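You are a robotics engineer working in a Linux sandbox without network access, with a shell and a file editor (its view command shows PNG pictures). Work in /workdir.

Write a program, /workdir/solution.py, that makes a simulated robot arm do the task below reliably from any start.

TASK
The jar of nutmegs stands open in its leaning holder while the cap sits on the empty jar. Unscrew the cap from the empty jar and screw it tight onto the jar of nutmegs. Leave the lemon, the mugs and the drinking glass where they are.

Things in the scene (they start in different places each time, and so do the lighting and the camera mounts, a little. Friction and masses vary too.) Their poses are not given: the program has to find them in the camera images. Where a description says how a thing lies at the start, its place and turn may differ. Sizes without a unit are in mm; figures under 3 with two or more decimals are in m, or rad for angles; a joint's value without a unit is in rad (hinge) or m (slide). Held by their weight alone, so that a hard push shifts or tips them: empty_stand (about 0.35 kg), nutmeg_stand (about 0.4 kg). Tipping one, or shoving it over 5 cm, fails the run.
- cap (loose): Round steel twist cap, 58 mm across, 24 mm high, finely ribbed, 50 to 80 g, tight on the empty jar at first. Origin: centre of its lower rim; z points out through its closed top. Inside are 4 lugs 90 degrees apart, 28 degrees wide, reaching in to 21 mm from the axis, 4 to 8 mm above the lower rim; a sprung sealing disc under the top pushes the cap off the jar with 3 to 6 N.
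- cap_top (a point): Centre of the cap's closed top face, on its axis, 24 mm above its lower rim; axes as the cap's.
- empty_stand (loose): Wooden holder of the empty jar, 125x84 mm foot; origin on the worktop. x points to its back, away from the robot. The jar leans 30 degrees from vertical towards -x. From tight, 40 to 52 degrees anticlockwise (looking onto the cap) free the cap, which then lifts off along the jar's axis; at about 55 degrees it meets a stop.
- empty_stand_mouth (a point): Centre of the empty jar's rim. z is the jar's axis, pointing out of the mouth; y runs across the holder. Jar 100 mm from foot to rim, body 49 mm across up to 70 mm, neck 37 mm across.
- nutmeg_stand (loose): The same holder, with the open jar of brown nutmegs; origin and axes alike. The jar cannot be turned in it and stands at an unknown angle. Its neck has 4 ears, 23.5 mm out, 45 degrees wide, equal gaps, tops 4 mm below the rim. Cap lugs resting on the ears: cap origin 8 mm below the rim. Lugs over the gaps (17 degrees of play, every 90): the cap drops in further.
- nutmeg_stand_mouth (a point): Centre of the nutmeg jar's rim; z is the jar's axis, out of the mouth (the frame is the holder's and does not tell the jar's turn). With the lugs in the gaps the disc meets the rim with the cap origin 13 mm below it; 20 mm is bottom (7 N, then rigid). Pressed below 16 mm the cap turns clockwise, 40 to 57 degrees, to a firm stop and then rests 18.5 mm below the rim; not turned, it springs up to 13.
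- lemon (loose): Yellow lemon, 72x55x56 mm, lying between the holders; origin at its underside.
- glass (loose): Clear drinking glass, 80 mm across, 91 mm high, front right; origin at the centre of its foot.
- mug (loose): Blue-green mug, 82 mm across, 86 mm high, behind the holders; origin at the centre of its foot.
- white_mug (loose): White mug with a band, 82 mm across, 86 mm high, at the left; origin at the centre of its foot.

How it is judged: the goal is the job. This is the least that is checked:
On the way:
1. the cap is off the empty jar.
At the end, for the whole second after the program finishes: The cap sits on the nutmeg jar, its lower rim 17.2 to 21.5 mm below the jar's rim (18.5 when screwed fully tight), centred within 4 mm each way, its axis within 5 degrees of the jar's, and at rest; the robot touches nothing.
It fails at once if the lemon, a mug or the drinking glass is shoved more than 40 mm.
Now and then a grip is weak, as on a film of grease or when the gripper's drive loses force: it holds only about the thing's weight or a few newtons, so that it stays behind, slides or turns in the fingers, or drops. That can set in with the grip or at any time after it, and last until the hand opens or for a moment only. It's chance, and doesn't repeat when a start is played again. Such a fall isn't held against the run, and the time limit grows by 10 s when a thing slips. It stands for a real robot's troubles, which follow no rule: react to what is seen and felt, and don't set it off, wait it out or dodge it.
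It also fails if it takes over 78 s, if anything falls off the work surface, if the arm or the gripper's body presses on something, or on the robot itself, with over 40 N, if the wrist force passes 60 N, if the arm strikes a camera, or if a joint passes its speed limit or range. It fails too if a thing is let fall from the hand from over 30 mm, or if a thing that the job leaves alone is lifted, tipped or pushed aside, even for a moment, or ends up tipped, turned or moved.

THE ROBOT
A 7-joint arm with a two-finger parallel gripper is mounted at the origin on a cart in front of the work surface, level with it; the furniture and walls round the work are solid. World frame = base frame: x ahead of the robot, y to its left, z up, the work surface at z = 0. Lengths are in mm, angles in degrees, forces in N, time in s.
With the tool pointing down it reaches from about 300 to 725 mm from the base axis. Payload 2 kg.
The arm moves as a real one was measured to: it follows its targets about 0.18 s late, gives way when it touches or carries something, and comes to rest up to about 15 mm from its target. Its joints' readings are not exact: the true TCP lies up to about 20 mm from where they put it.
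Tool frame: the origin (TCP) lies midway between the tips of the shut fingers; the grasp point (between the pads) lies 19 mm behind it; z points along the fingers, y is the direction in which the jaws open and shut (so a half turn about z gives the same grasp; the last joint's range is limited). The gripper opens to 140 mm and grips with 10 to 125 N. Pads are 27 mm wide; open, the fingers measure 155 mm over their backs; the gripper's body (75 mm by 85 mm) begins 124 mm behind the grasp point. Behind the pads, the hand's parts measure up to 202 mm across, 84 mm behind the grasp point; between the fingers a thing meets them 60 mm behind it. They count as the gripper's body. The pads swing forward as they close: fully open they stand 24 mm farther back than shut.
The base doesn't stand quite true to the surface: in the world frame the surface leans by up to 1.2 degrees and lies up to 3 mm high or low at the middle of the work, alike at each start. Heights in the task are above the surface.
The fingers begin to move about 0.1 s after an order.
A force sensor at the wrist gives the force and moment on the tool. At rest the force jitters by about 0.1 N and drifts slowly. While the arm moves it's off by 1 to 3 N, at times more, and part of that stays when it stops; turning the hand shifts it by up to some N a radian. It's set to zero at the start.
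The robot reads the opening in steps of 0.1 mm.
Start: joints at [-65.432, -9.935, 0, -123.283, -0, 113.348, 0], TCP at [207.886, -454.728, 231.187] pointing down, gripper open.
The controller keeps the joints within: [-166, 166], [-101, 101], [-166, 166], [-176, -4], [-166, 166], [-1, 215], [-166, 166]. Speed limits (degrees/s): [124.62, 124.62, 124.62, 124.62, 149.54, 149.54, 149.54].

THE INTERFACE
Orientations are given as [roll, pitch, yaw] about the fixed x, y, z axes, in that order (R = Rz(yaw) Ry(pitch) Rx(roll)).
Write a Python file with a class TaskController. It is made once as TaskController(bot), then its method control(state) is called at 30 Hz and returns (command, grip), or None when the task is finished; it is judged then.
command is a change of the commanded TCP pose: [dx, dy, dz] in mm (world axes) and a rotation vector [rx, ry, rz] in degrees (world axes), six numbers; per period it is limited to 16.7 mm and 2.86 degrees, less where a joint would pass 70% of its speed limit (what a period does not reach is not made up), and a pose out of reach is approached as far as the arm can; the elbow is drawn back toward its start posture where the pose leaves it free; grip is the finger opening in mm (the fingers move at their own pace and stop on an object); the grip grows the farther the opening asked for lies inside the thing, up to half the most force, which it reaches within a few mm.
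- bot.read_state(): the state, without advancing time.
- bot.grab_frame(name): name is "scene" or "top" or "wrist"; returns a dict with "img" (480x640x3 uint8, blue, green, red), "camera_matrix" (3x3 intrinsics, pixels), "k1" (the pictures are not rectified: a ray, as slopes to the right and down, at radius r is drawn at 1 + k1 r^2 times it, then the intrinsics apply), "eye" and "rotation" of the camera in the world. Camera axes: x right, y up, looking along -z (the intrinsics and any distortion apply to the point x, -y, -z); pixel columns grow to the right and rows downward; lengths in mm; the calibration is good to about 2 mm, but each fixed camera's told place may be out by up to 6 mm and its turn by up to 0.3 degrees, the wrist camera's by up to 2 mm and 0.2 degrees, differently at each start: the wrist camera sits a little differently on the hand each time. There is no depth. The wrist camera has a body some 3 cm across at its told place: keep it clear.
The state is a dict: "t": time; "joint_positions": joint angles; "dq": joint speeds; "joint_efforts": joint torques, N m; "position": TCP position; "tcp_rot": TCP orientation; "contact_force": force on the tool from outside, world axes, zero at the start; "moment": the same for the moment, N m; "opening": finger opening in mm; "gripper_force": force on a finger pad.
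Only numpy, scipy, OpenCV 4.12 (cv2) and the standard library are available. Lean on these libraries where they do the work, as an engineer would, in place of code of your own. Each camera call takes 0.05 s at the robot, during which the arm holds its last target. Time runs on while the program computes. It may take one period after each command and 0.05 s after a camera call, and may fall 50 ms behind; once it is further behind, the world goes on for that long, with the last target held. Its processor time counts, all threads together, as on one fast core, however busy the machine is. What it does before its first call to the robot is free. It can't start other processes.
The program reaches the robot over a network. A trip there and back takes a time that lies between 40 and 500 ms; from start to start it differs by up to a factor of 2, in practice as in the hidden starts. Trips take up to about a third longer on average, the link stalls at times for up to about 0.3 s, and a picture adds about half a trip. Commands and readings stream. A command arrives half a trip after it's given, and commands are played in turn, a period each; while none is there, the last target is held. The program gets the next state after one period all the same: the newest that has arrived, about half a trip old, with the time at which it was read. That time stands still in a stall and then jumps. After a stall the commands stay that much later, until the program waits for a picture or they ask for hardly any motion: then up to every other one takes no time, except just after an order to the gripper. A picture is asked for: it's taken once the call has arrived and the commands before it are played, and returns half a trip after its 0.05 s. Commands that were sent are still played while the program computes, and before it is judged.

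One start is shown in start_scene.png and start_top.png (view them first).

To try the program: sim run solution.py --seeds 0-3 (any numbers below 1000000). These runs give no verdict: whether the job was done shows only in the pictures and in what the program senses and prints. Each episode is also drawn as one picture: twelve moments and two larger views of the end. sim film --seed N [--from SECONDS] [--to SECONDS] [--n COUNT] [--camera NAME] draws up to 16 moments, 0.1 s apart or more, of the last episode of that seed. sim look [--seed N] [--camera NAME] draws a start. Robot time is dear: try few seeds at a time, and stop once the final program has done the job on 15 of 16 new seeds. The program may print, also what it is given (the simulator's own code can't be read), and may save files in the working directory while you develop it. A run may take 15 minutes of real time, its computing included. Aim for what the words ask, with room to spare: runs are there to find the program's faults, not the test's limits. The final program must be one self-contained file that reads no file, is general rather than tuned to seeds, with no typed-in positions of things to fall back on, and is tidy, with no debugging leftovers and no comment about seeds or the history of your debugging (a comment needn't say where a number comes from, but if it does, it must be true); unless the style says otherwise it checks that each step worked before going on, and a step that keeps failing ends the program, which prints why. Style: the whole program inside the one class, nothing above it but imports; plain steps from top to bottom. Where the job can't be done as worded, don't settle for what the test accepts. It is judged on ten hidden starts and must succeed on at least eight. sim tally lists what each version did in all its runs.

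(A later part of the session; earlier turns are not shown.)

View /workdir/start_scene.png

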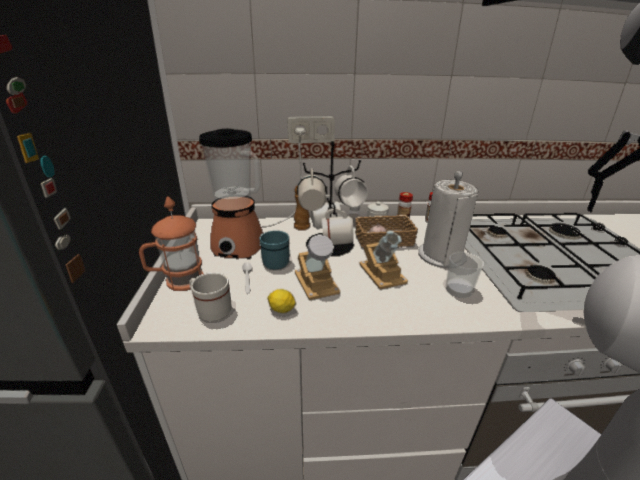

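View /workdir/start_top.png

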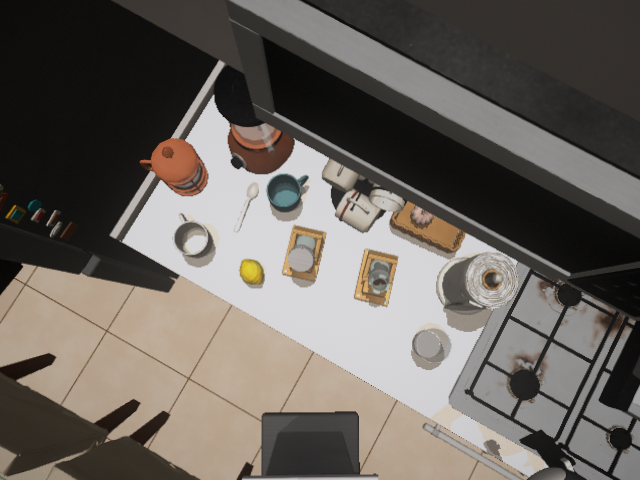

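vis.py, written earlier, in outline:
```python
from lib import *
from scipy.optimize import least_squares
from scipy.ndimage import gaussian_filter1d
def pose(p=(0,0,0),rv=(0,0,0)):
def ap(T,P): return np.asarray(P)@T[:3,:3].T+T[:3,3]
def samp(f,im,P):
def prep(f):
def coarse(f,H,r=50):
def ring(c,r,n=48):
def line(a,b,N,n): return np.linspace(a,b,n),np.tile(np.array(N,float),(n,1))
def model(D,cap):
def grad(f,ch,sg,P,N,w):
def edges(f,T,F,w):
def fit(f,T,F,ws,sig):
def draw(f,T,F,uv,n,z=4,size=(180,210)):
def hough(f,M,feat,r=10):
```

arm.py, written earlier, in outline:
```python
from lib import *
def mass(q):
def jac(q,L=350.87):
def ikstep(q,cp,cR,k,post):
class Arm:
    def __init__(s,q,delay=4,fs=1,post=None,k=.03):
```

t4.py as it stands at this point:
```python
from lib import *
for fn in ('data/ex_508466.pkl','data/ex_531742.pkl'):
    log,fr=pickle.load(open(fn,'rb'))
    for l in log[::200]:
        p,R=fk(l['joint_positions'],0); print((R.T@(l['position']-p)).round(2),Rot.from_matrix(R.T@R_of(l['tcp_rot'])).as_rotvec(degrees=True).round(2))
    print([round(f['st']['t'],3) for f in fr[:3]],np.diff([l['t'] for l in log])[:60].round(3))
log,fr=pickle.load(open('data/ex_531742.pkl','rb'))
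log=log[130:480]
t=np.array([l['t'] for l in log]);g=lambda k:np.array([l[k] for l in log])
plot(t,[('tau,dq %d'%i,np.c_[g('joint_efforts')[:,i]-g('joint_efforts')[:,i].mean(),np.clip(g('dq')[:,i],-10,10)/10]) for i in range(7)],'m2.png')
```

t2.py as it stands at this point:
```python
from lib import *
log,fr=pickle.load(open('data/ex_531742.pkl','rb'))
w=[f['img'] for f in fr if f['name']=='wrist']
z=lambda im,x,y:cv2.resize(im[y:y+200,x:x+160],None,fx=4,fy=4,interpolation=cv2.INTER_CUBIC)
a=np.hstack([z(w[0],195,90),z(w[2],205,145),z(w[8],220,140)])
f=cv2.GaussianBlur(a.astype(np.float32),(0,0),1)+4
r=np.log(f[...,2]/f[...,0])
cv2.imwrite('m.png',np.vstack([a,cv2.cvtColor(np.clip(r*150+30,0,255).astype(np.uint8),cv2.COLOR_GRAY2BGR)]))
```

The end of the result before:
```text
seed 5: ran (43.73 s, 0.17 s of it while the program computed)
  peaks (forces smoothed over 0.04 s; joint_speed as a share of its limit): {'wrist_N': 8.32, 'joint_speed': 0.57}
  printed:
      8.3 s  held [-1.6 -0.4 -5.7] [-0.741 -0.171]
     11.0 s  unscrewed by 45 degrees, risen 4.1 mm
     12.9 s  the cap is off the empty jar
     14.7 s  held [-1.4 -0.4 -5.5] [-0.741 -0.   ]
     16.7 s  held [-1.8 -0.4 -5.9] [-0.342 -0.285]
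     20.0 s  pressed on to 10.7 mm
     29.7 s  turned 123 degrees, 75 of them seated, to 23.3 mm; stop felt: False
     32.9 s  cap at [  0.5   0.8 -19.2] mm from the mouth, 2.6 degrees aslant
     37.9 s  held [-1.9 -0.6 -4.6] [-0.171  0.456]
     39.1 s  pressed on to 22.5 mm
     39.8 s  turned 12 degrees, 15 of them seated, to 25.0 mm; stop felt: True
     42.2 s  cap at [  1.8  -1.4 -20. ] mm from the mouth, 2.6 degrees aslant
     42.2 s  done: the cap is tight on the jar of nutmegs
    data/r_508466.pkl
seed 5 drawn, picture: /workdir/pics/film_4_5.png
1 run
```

```bash
cd /workdir; python3 pl.py data/r_508466.pkl 4 45
```

View /workdir/p.png

View /workdir/v.png

View /workdir/pics/film_4_5.png

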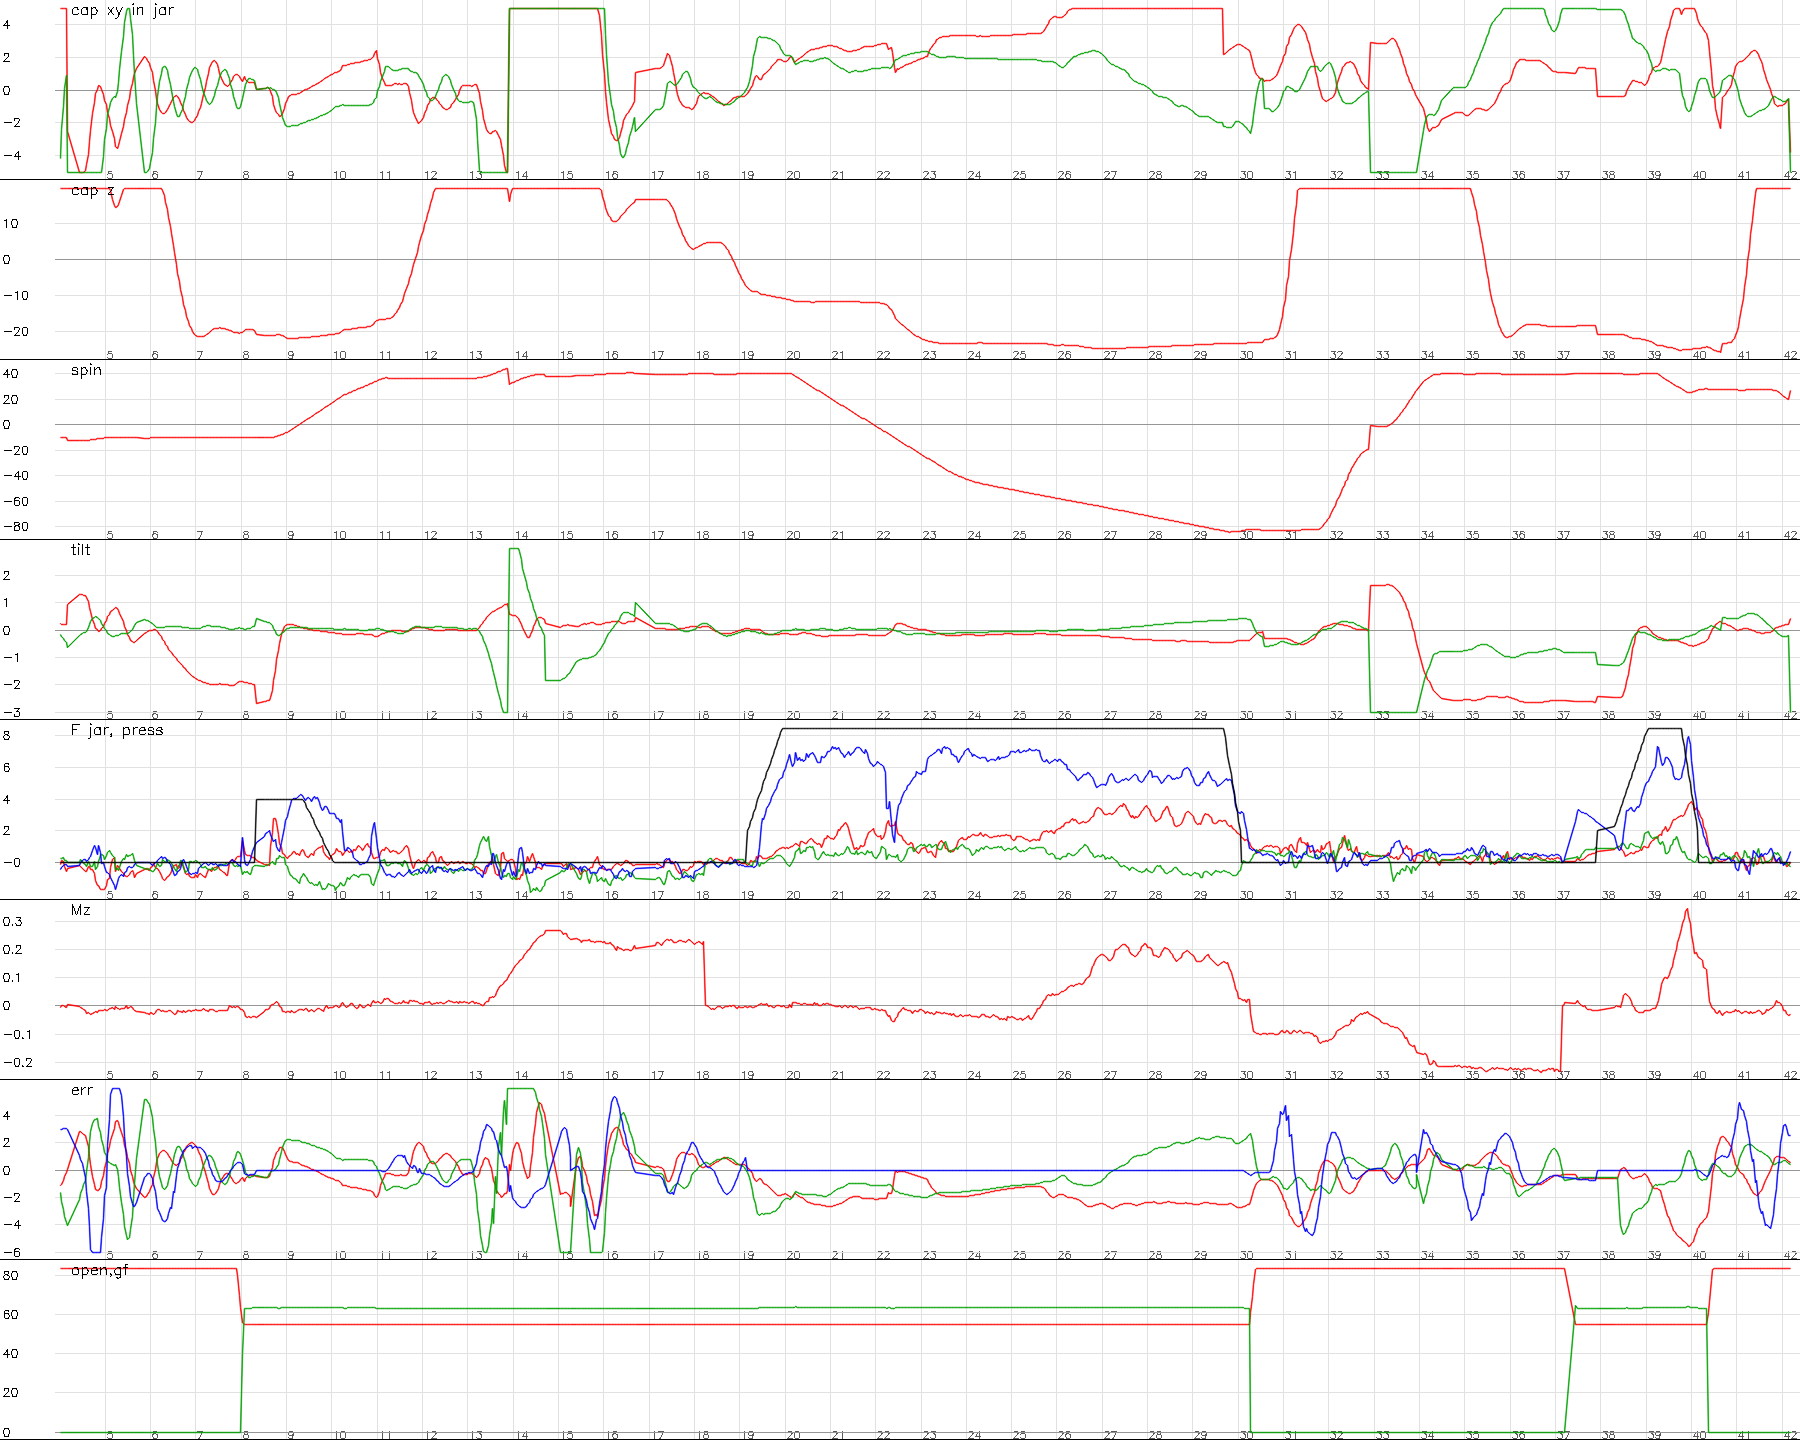

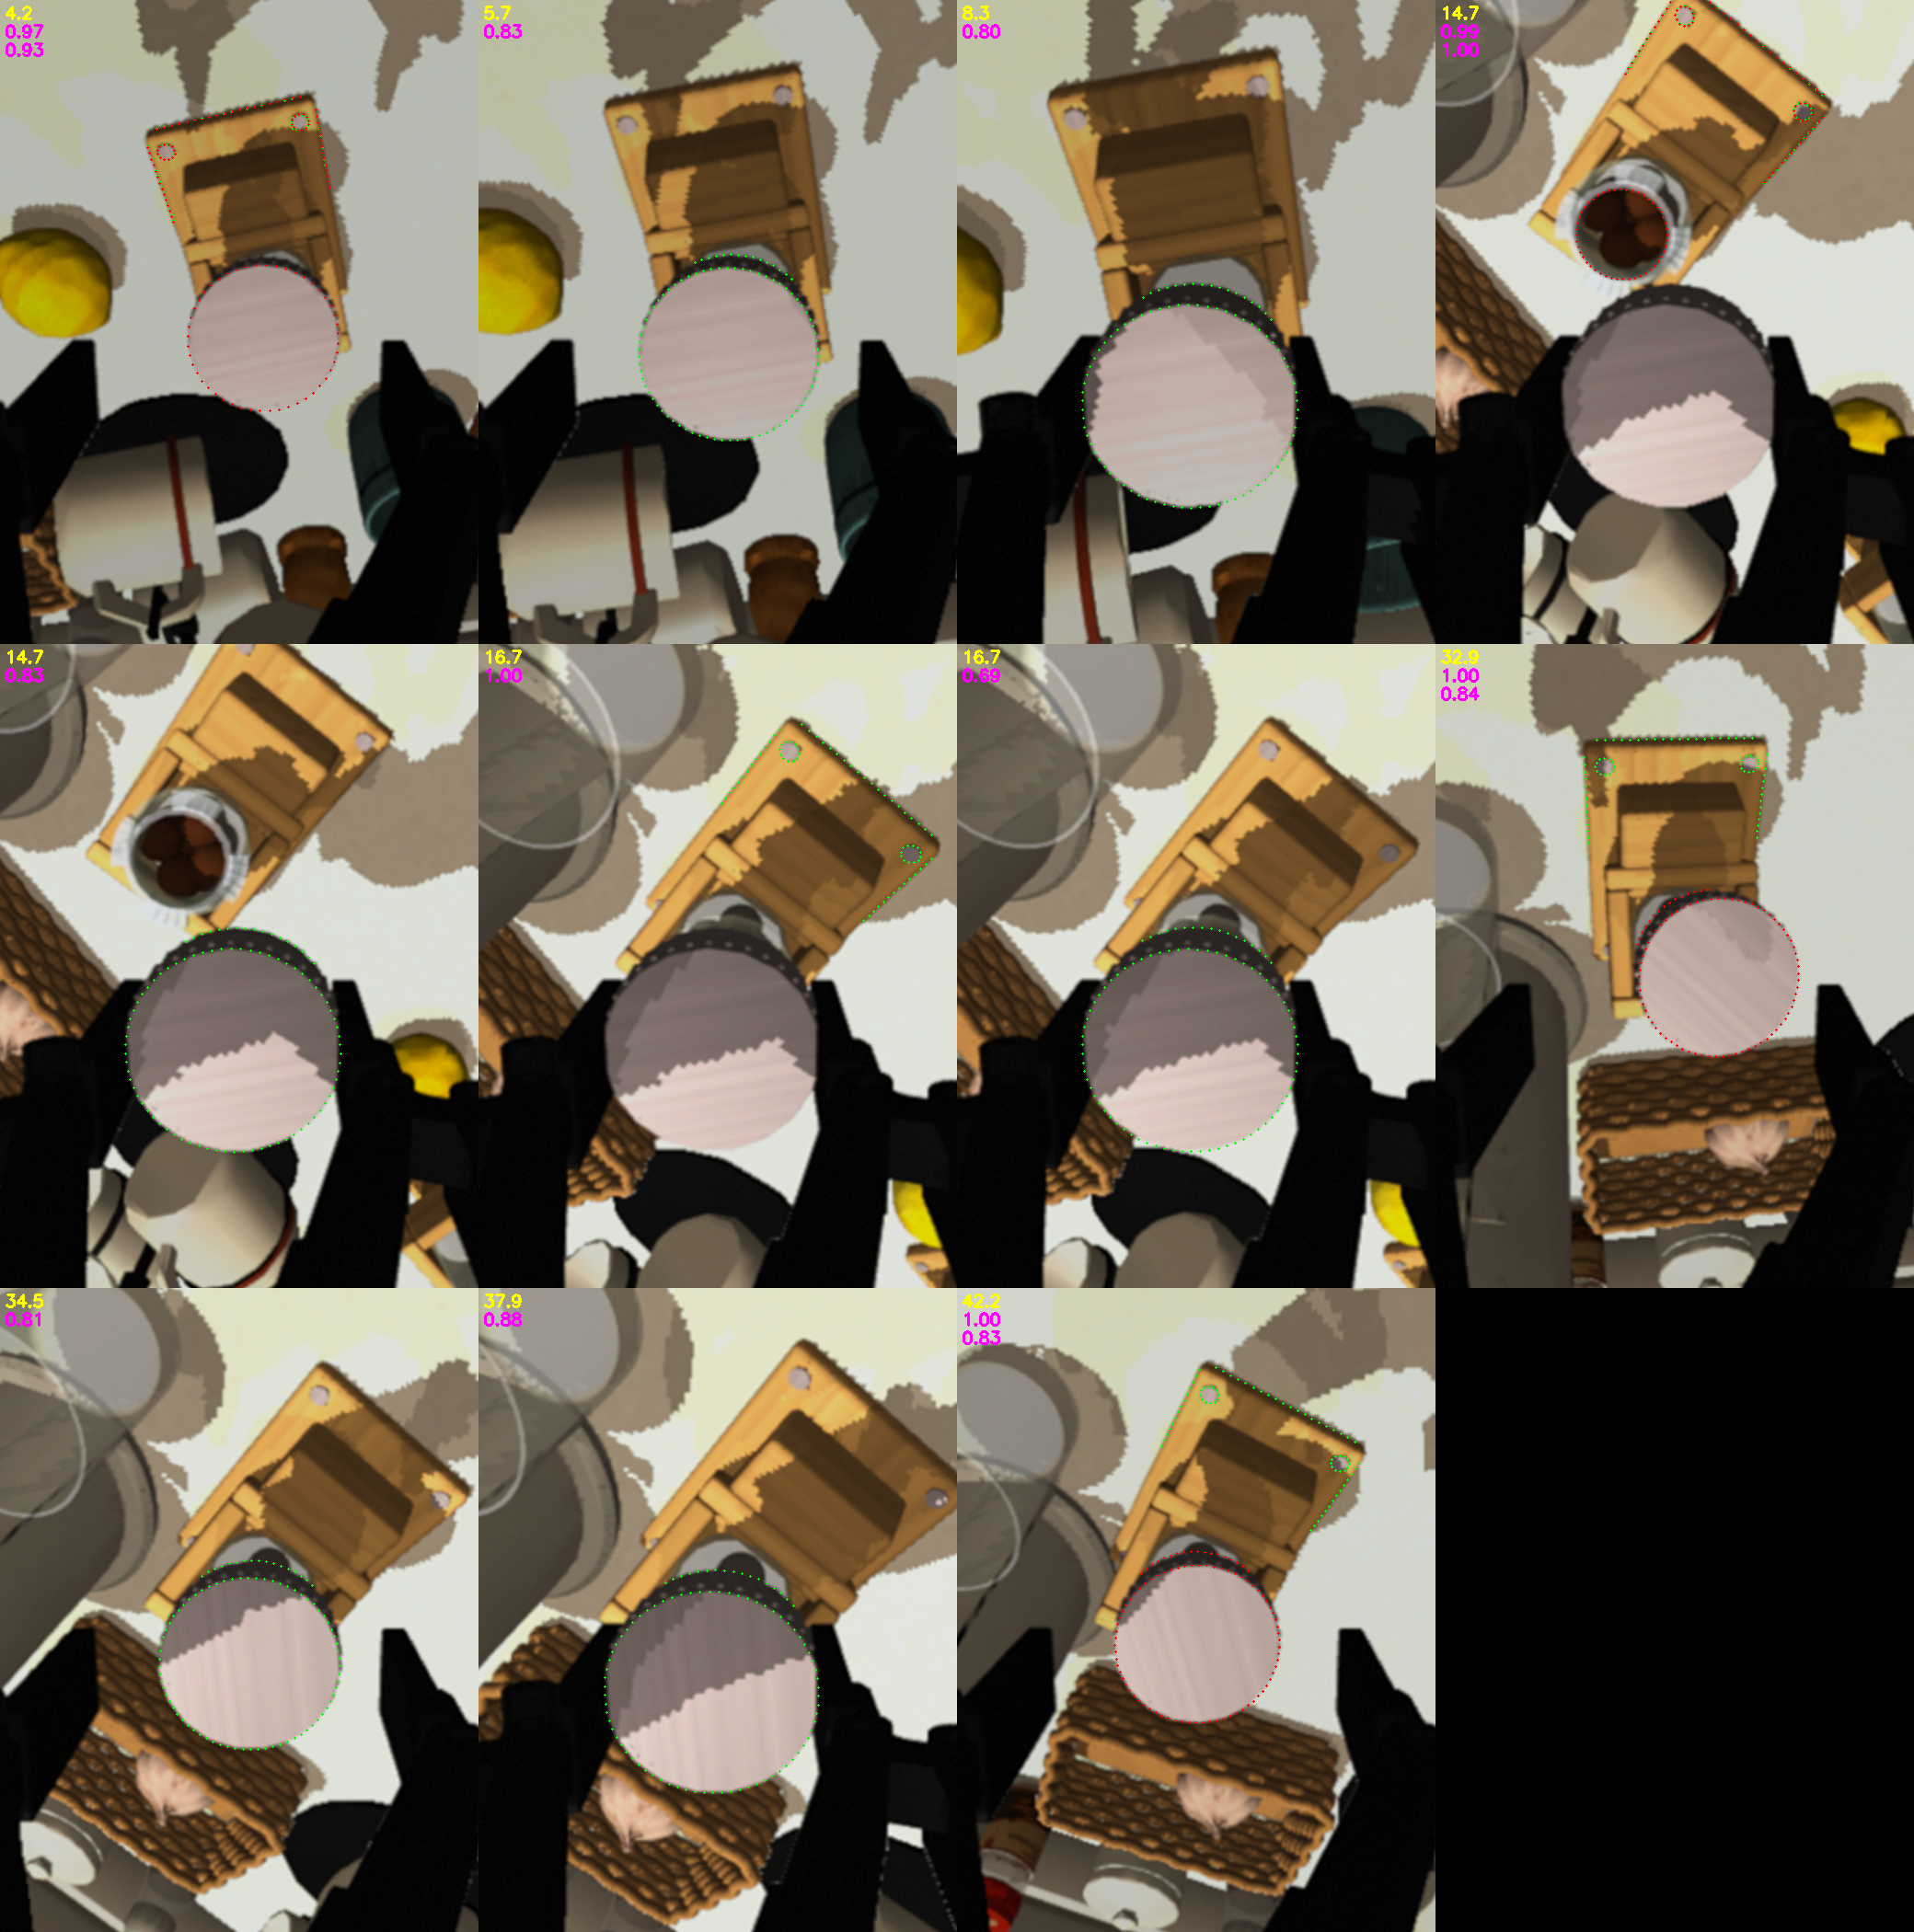

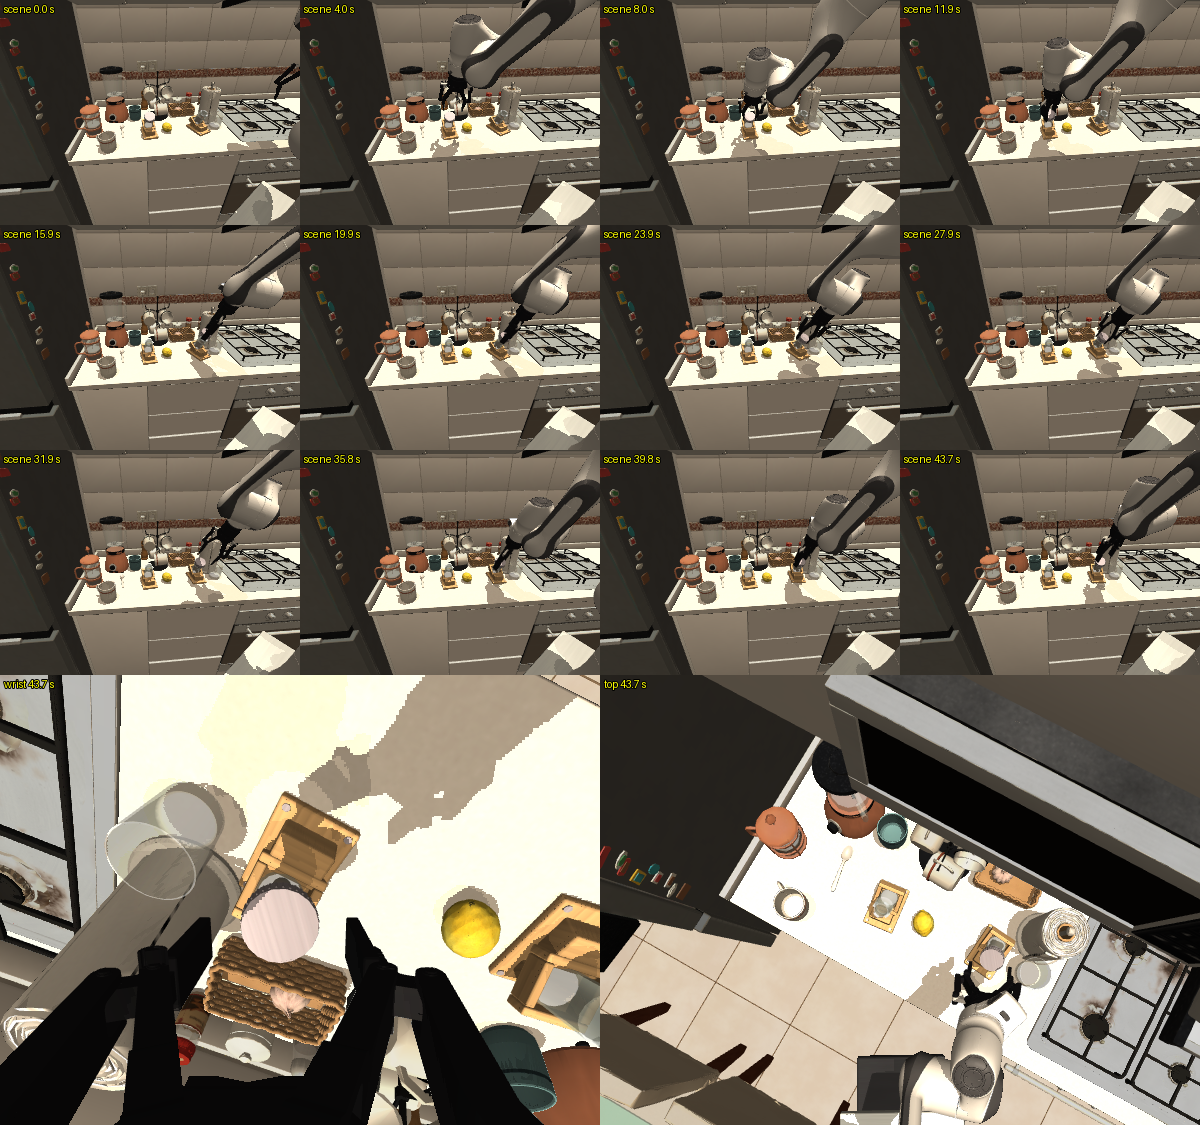

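```bash
cd /workdir; cp data/r_508466.pkl data/first5.pkl; cat > t10.py <<'E'
from vis import *
import vis
from scipy.sparse import lil_matrix
inv=np.linalg.inv
def TT(q): p,R=fk(q,350.87);T=np.eye(4);T[:3,:3]=R;T[:3,3]=p;return T
data=[]
for sd,(fn,hs) in enumerate((('data/ex_508466.pkl',[(536,-234,-6,0),(676,34,-24,1)]),('data/ex_531742.pkl',[(606,-90,12,0),(594,170,-3,1)]))):
    log,fr=pickle.load(open(fn,'rb'));w=[f for f in fr if f['name']=='wrist']
    if '508' in fn: w=w[1:13]
    for i,f in enumerate(w):
        if '531' in fn and i%6==5: continue
        x,y,a,cap=hs[i//6];prep(f);s,H=coarse(f,pose([x,y,0],[0,0,a]));T=full(f,H,cap)[0];data.append(dict(f=f,T=T,cap=cap,sd=sd,h=2*sd+cap,eye=ap(inv(T),f['eye'])))
def mod(D,d):
    F=model(D,d['cap'])[:6]
    for k,s in ((1,1),(3,-1)):
        if s*d['eye'][1]>42: F[k][2][:,2]=1
    if d['cap']:
        M=pose([D['mx'],0,D['mz']],[0,-30,0]);P,N=ring([0,0,-18.5],D['lr'],72);t=ap(inv(pose([-31,0,128.6],[0,-30,0])),d['eye'])-ring([0,0,-18.5],29,72)[0];ok=(N*t).sum(1)>.12*t[:,2]
        if ok.sum()>3:
            ix=np.where(ok)[0];F.append(('sq',0,ap(M,P[ix]),N[ix]@M[:3,:3].T))
    return F
D=dict(D1,lr=29.2);keys=['mx','mz','sx','sy','sz','sr','fx','fz','fy','rr','cr','lr'];K=len(keys)
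obs=[edges(d['f'],d['T'],mod(D,d),1.5) for d in data];G=[next(d['T'] for d in data if d['h']==h) for h in range(4)]
pri=np.array([D[k] for k in keys]);pri[keys.index('fx')]=-62.3
def local(x,d):
    k=x[K+13*d['sd']:][:13];h=x[K+26+6*d['h']:][:6];q=d['f']['st']['joint_positions']
    return TT(q)@inv(TT(q+k[:7])@pose(k[7:10],k[10:13]))@G[d['h']]@pose(h[:3],h[3:])
def res(x):
    Dx=dict(D,**dict(zip(keys,x)));o=[(x[:K]-pri)*[.01,.01,.01,.01,.1,.1,3,.1,.1,.1,.1,.1]]
    for sd in (0,1):
        k=x[K+13*sd:][:13];o.append(k*np.r_[[.3]*7,[.4]*3,[3]*3])
        A,B=[G[h]@pose(x[K+26+6*h:][:3],x[K+29+6*h:][:3]) for h in (2*sd,2*sd+1)];E=inv(A)@B;o.append(np.r_[E[2,3],E[:2,2]*200,A[2,3]*.3,A[:2,2]*57*.5])
    for d,(uv,n) in zip(data,obs): o.append(((proj(d['f'],ap(local(x,d),np.vstack([m[2] for m in mod(Dx,d)])))-uv)*n).sum(1))
    return np.concatenate(o)
x=np.r_[pri,np.zeros(50)]
for it in range(2):
    r=least_squares(res,x,loss='soft_l1',f_scale=.4,max_nfev=25,x_scale='jac');x=r.x;D.update(zip(keys,x))
    print({k:round(float(D[k]),2) for k in keys},np.median(abs(r.fun)));print(x[K:K+26].reshape(2,13).round(2))
    obs=[edges(d['f'],local(x,d),mod(D,d),1.5) for d in data]
for h in range(4): A=G[h]@pose(x[K+26+6*h:][:3],x[K+29+6*h:][:3]);print(A[:3,3].round(1),(A[:2,2]*57).round(2))
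E
cat > t11.py <<'E'
from arm import *
import arm
from multiprocessing import Pool
L,V,F=pickle.load(open('data/first5.pkl','rb'))
def sim(a):
    delay,ms,arma,fs=a;m0=arm.mass;arm.mass=lambda q:(m0(q)-.1*np.eye(7))*ms+np.diag(arma);o=[]
    for lo,hi in ((4.3,5.7),(5.9,7.8),(14.9,16.7),(16.9,18.9),(30.6,32.9),(33.1,34.5),(34.7,36.9)):
        S=[l for l in L if lo<=l['t']<=hi];i=next(k for k,l in enumerate(L) if l is S[0]);A=Arm(S[0]['joint_positions'],delay,fs,np.array([0,1,1,1,1,1,0]),.022)
        pr=L[i-1]['sent'];A.cp,A.cR=pr[:3,3],pr[:3,:3];A.qt=ikstep(A.q,A.cp,A.cR,0,0);E=[]
        for l,n in zip(S,S[1:]):
            s=l['sent'];p,R=A.step(np.r_[s[:3,3]-pr[:3,3],Rot.from_matrix(s[:3,:3]@pr[:3,:3].T).as_rotvec(degrees=True)]);pr=s;E.append(p-n['position'])
        o.append(np.sqrt((np.array(E)[12:]**2).sum(1).mean()))
    arm.mass=m0;return np.array(o)
P=[(d,ms,[a]*7,fs) for d in (2,3,4) for ms in (1,1.3) for a in (.03,.1,.25) for fs in (.85,1)]
with Pool(4) as p: R=p.map(sim,P)
for k in np.argsort([np.median(r) for r in R])[:10]: print(P[k][0],P[k][1],P[k][2][0],P[k][3],R[k].round(1))
E
export OMP_NUM_THREADS=1; python3 t10.py; python3 t11.py
```

```text
{'mx': -30.42, 'mz': 127.05, 'sx': -54.98, 'sy': 33.06, 'sz': 12.33, 'sr': 4.2, 'fx': -62.3, 'fz': 9.16, 'fy': 41.65, 'rr': 15.63, 'cr': 28.92, 'lr': 28.56} 0.14500453580193406
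[[-0.31  0.44  0.09 -0.56  1.35 -0.51  0.8   1.02  0.65 -0.7   0.06 -0.08
   0.01]
 [-0.27  0.51 -0.04 -0.53  1.24 -0.51  1.03 -1.45 -1.29  0.55  0.05 -0.13
   0.02]]
{'mx': -30.13, 'mz': 126.97, 'sx': -54.92, 'sy': 33.07, 'sz': 12.25, 'sr': 4.2, 'fx': -62.3, 'fz': 9.16, 'fy': 41.64, 'rr': 15.63, 'cr': 28.9, 'lr': 28.47} 0.14618427904542708
[[ 0.    0.44  0.09 -0.56  1.35 -0.51  0.8   1.02  0.64 -0.6   0.05 -0.08
   0.01]
 [ 0.    0.49 -0.04 -0.54  1.26 -0.51  1.03 -1.49 -1.29  0.51  0.05 -0.13
   0.01]]
[ 540.6 -235.1    1.6] [0.74 0.69]
[680.9  32.6  -1.7] [0.58 0.42]
[610.8 -99.1  -1.1] [0.91 0.93]
[601.7 160.7  -4.7] [0.97 0.64]
3 1 0.03 1 [3.  2.2 7.8 5.3 4.5 2.5 3.2]
3 1.3 0.03 1 [2.5 2.1 7.8 5.4 4.5 2.5 3.2]
3 1 0.1 1 [3.  2.2 7.8 5.3 4.4 2.5 3.2]
3 1.3 0.1 1 [2.7 2.1 7.8 5.4 4.4 2.5 3.2]
4 1 0.03 1 [2.2 2.4 6.7 5.6 3.3 3.5 3.3]
3 1 0.25 1 [3.2 2.2 7.8 5.3 4.5 2.7 3.4]
4 1 0.1 1 [2.6 2.4 6.7 5.6 3.3 3.5 3.4]
3 1.3 0.25 1 [3.3 2.2 7.8 5.3 4.6 2.5 3.4]
4 1.3 0.03 1 [3.3 2.6 6.7 5.6 3.5 3.6 3.5]
4 1 0.03 0.85 [2.6 2.6 6.7 6.  3.7 3.5 3.5]
```

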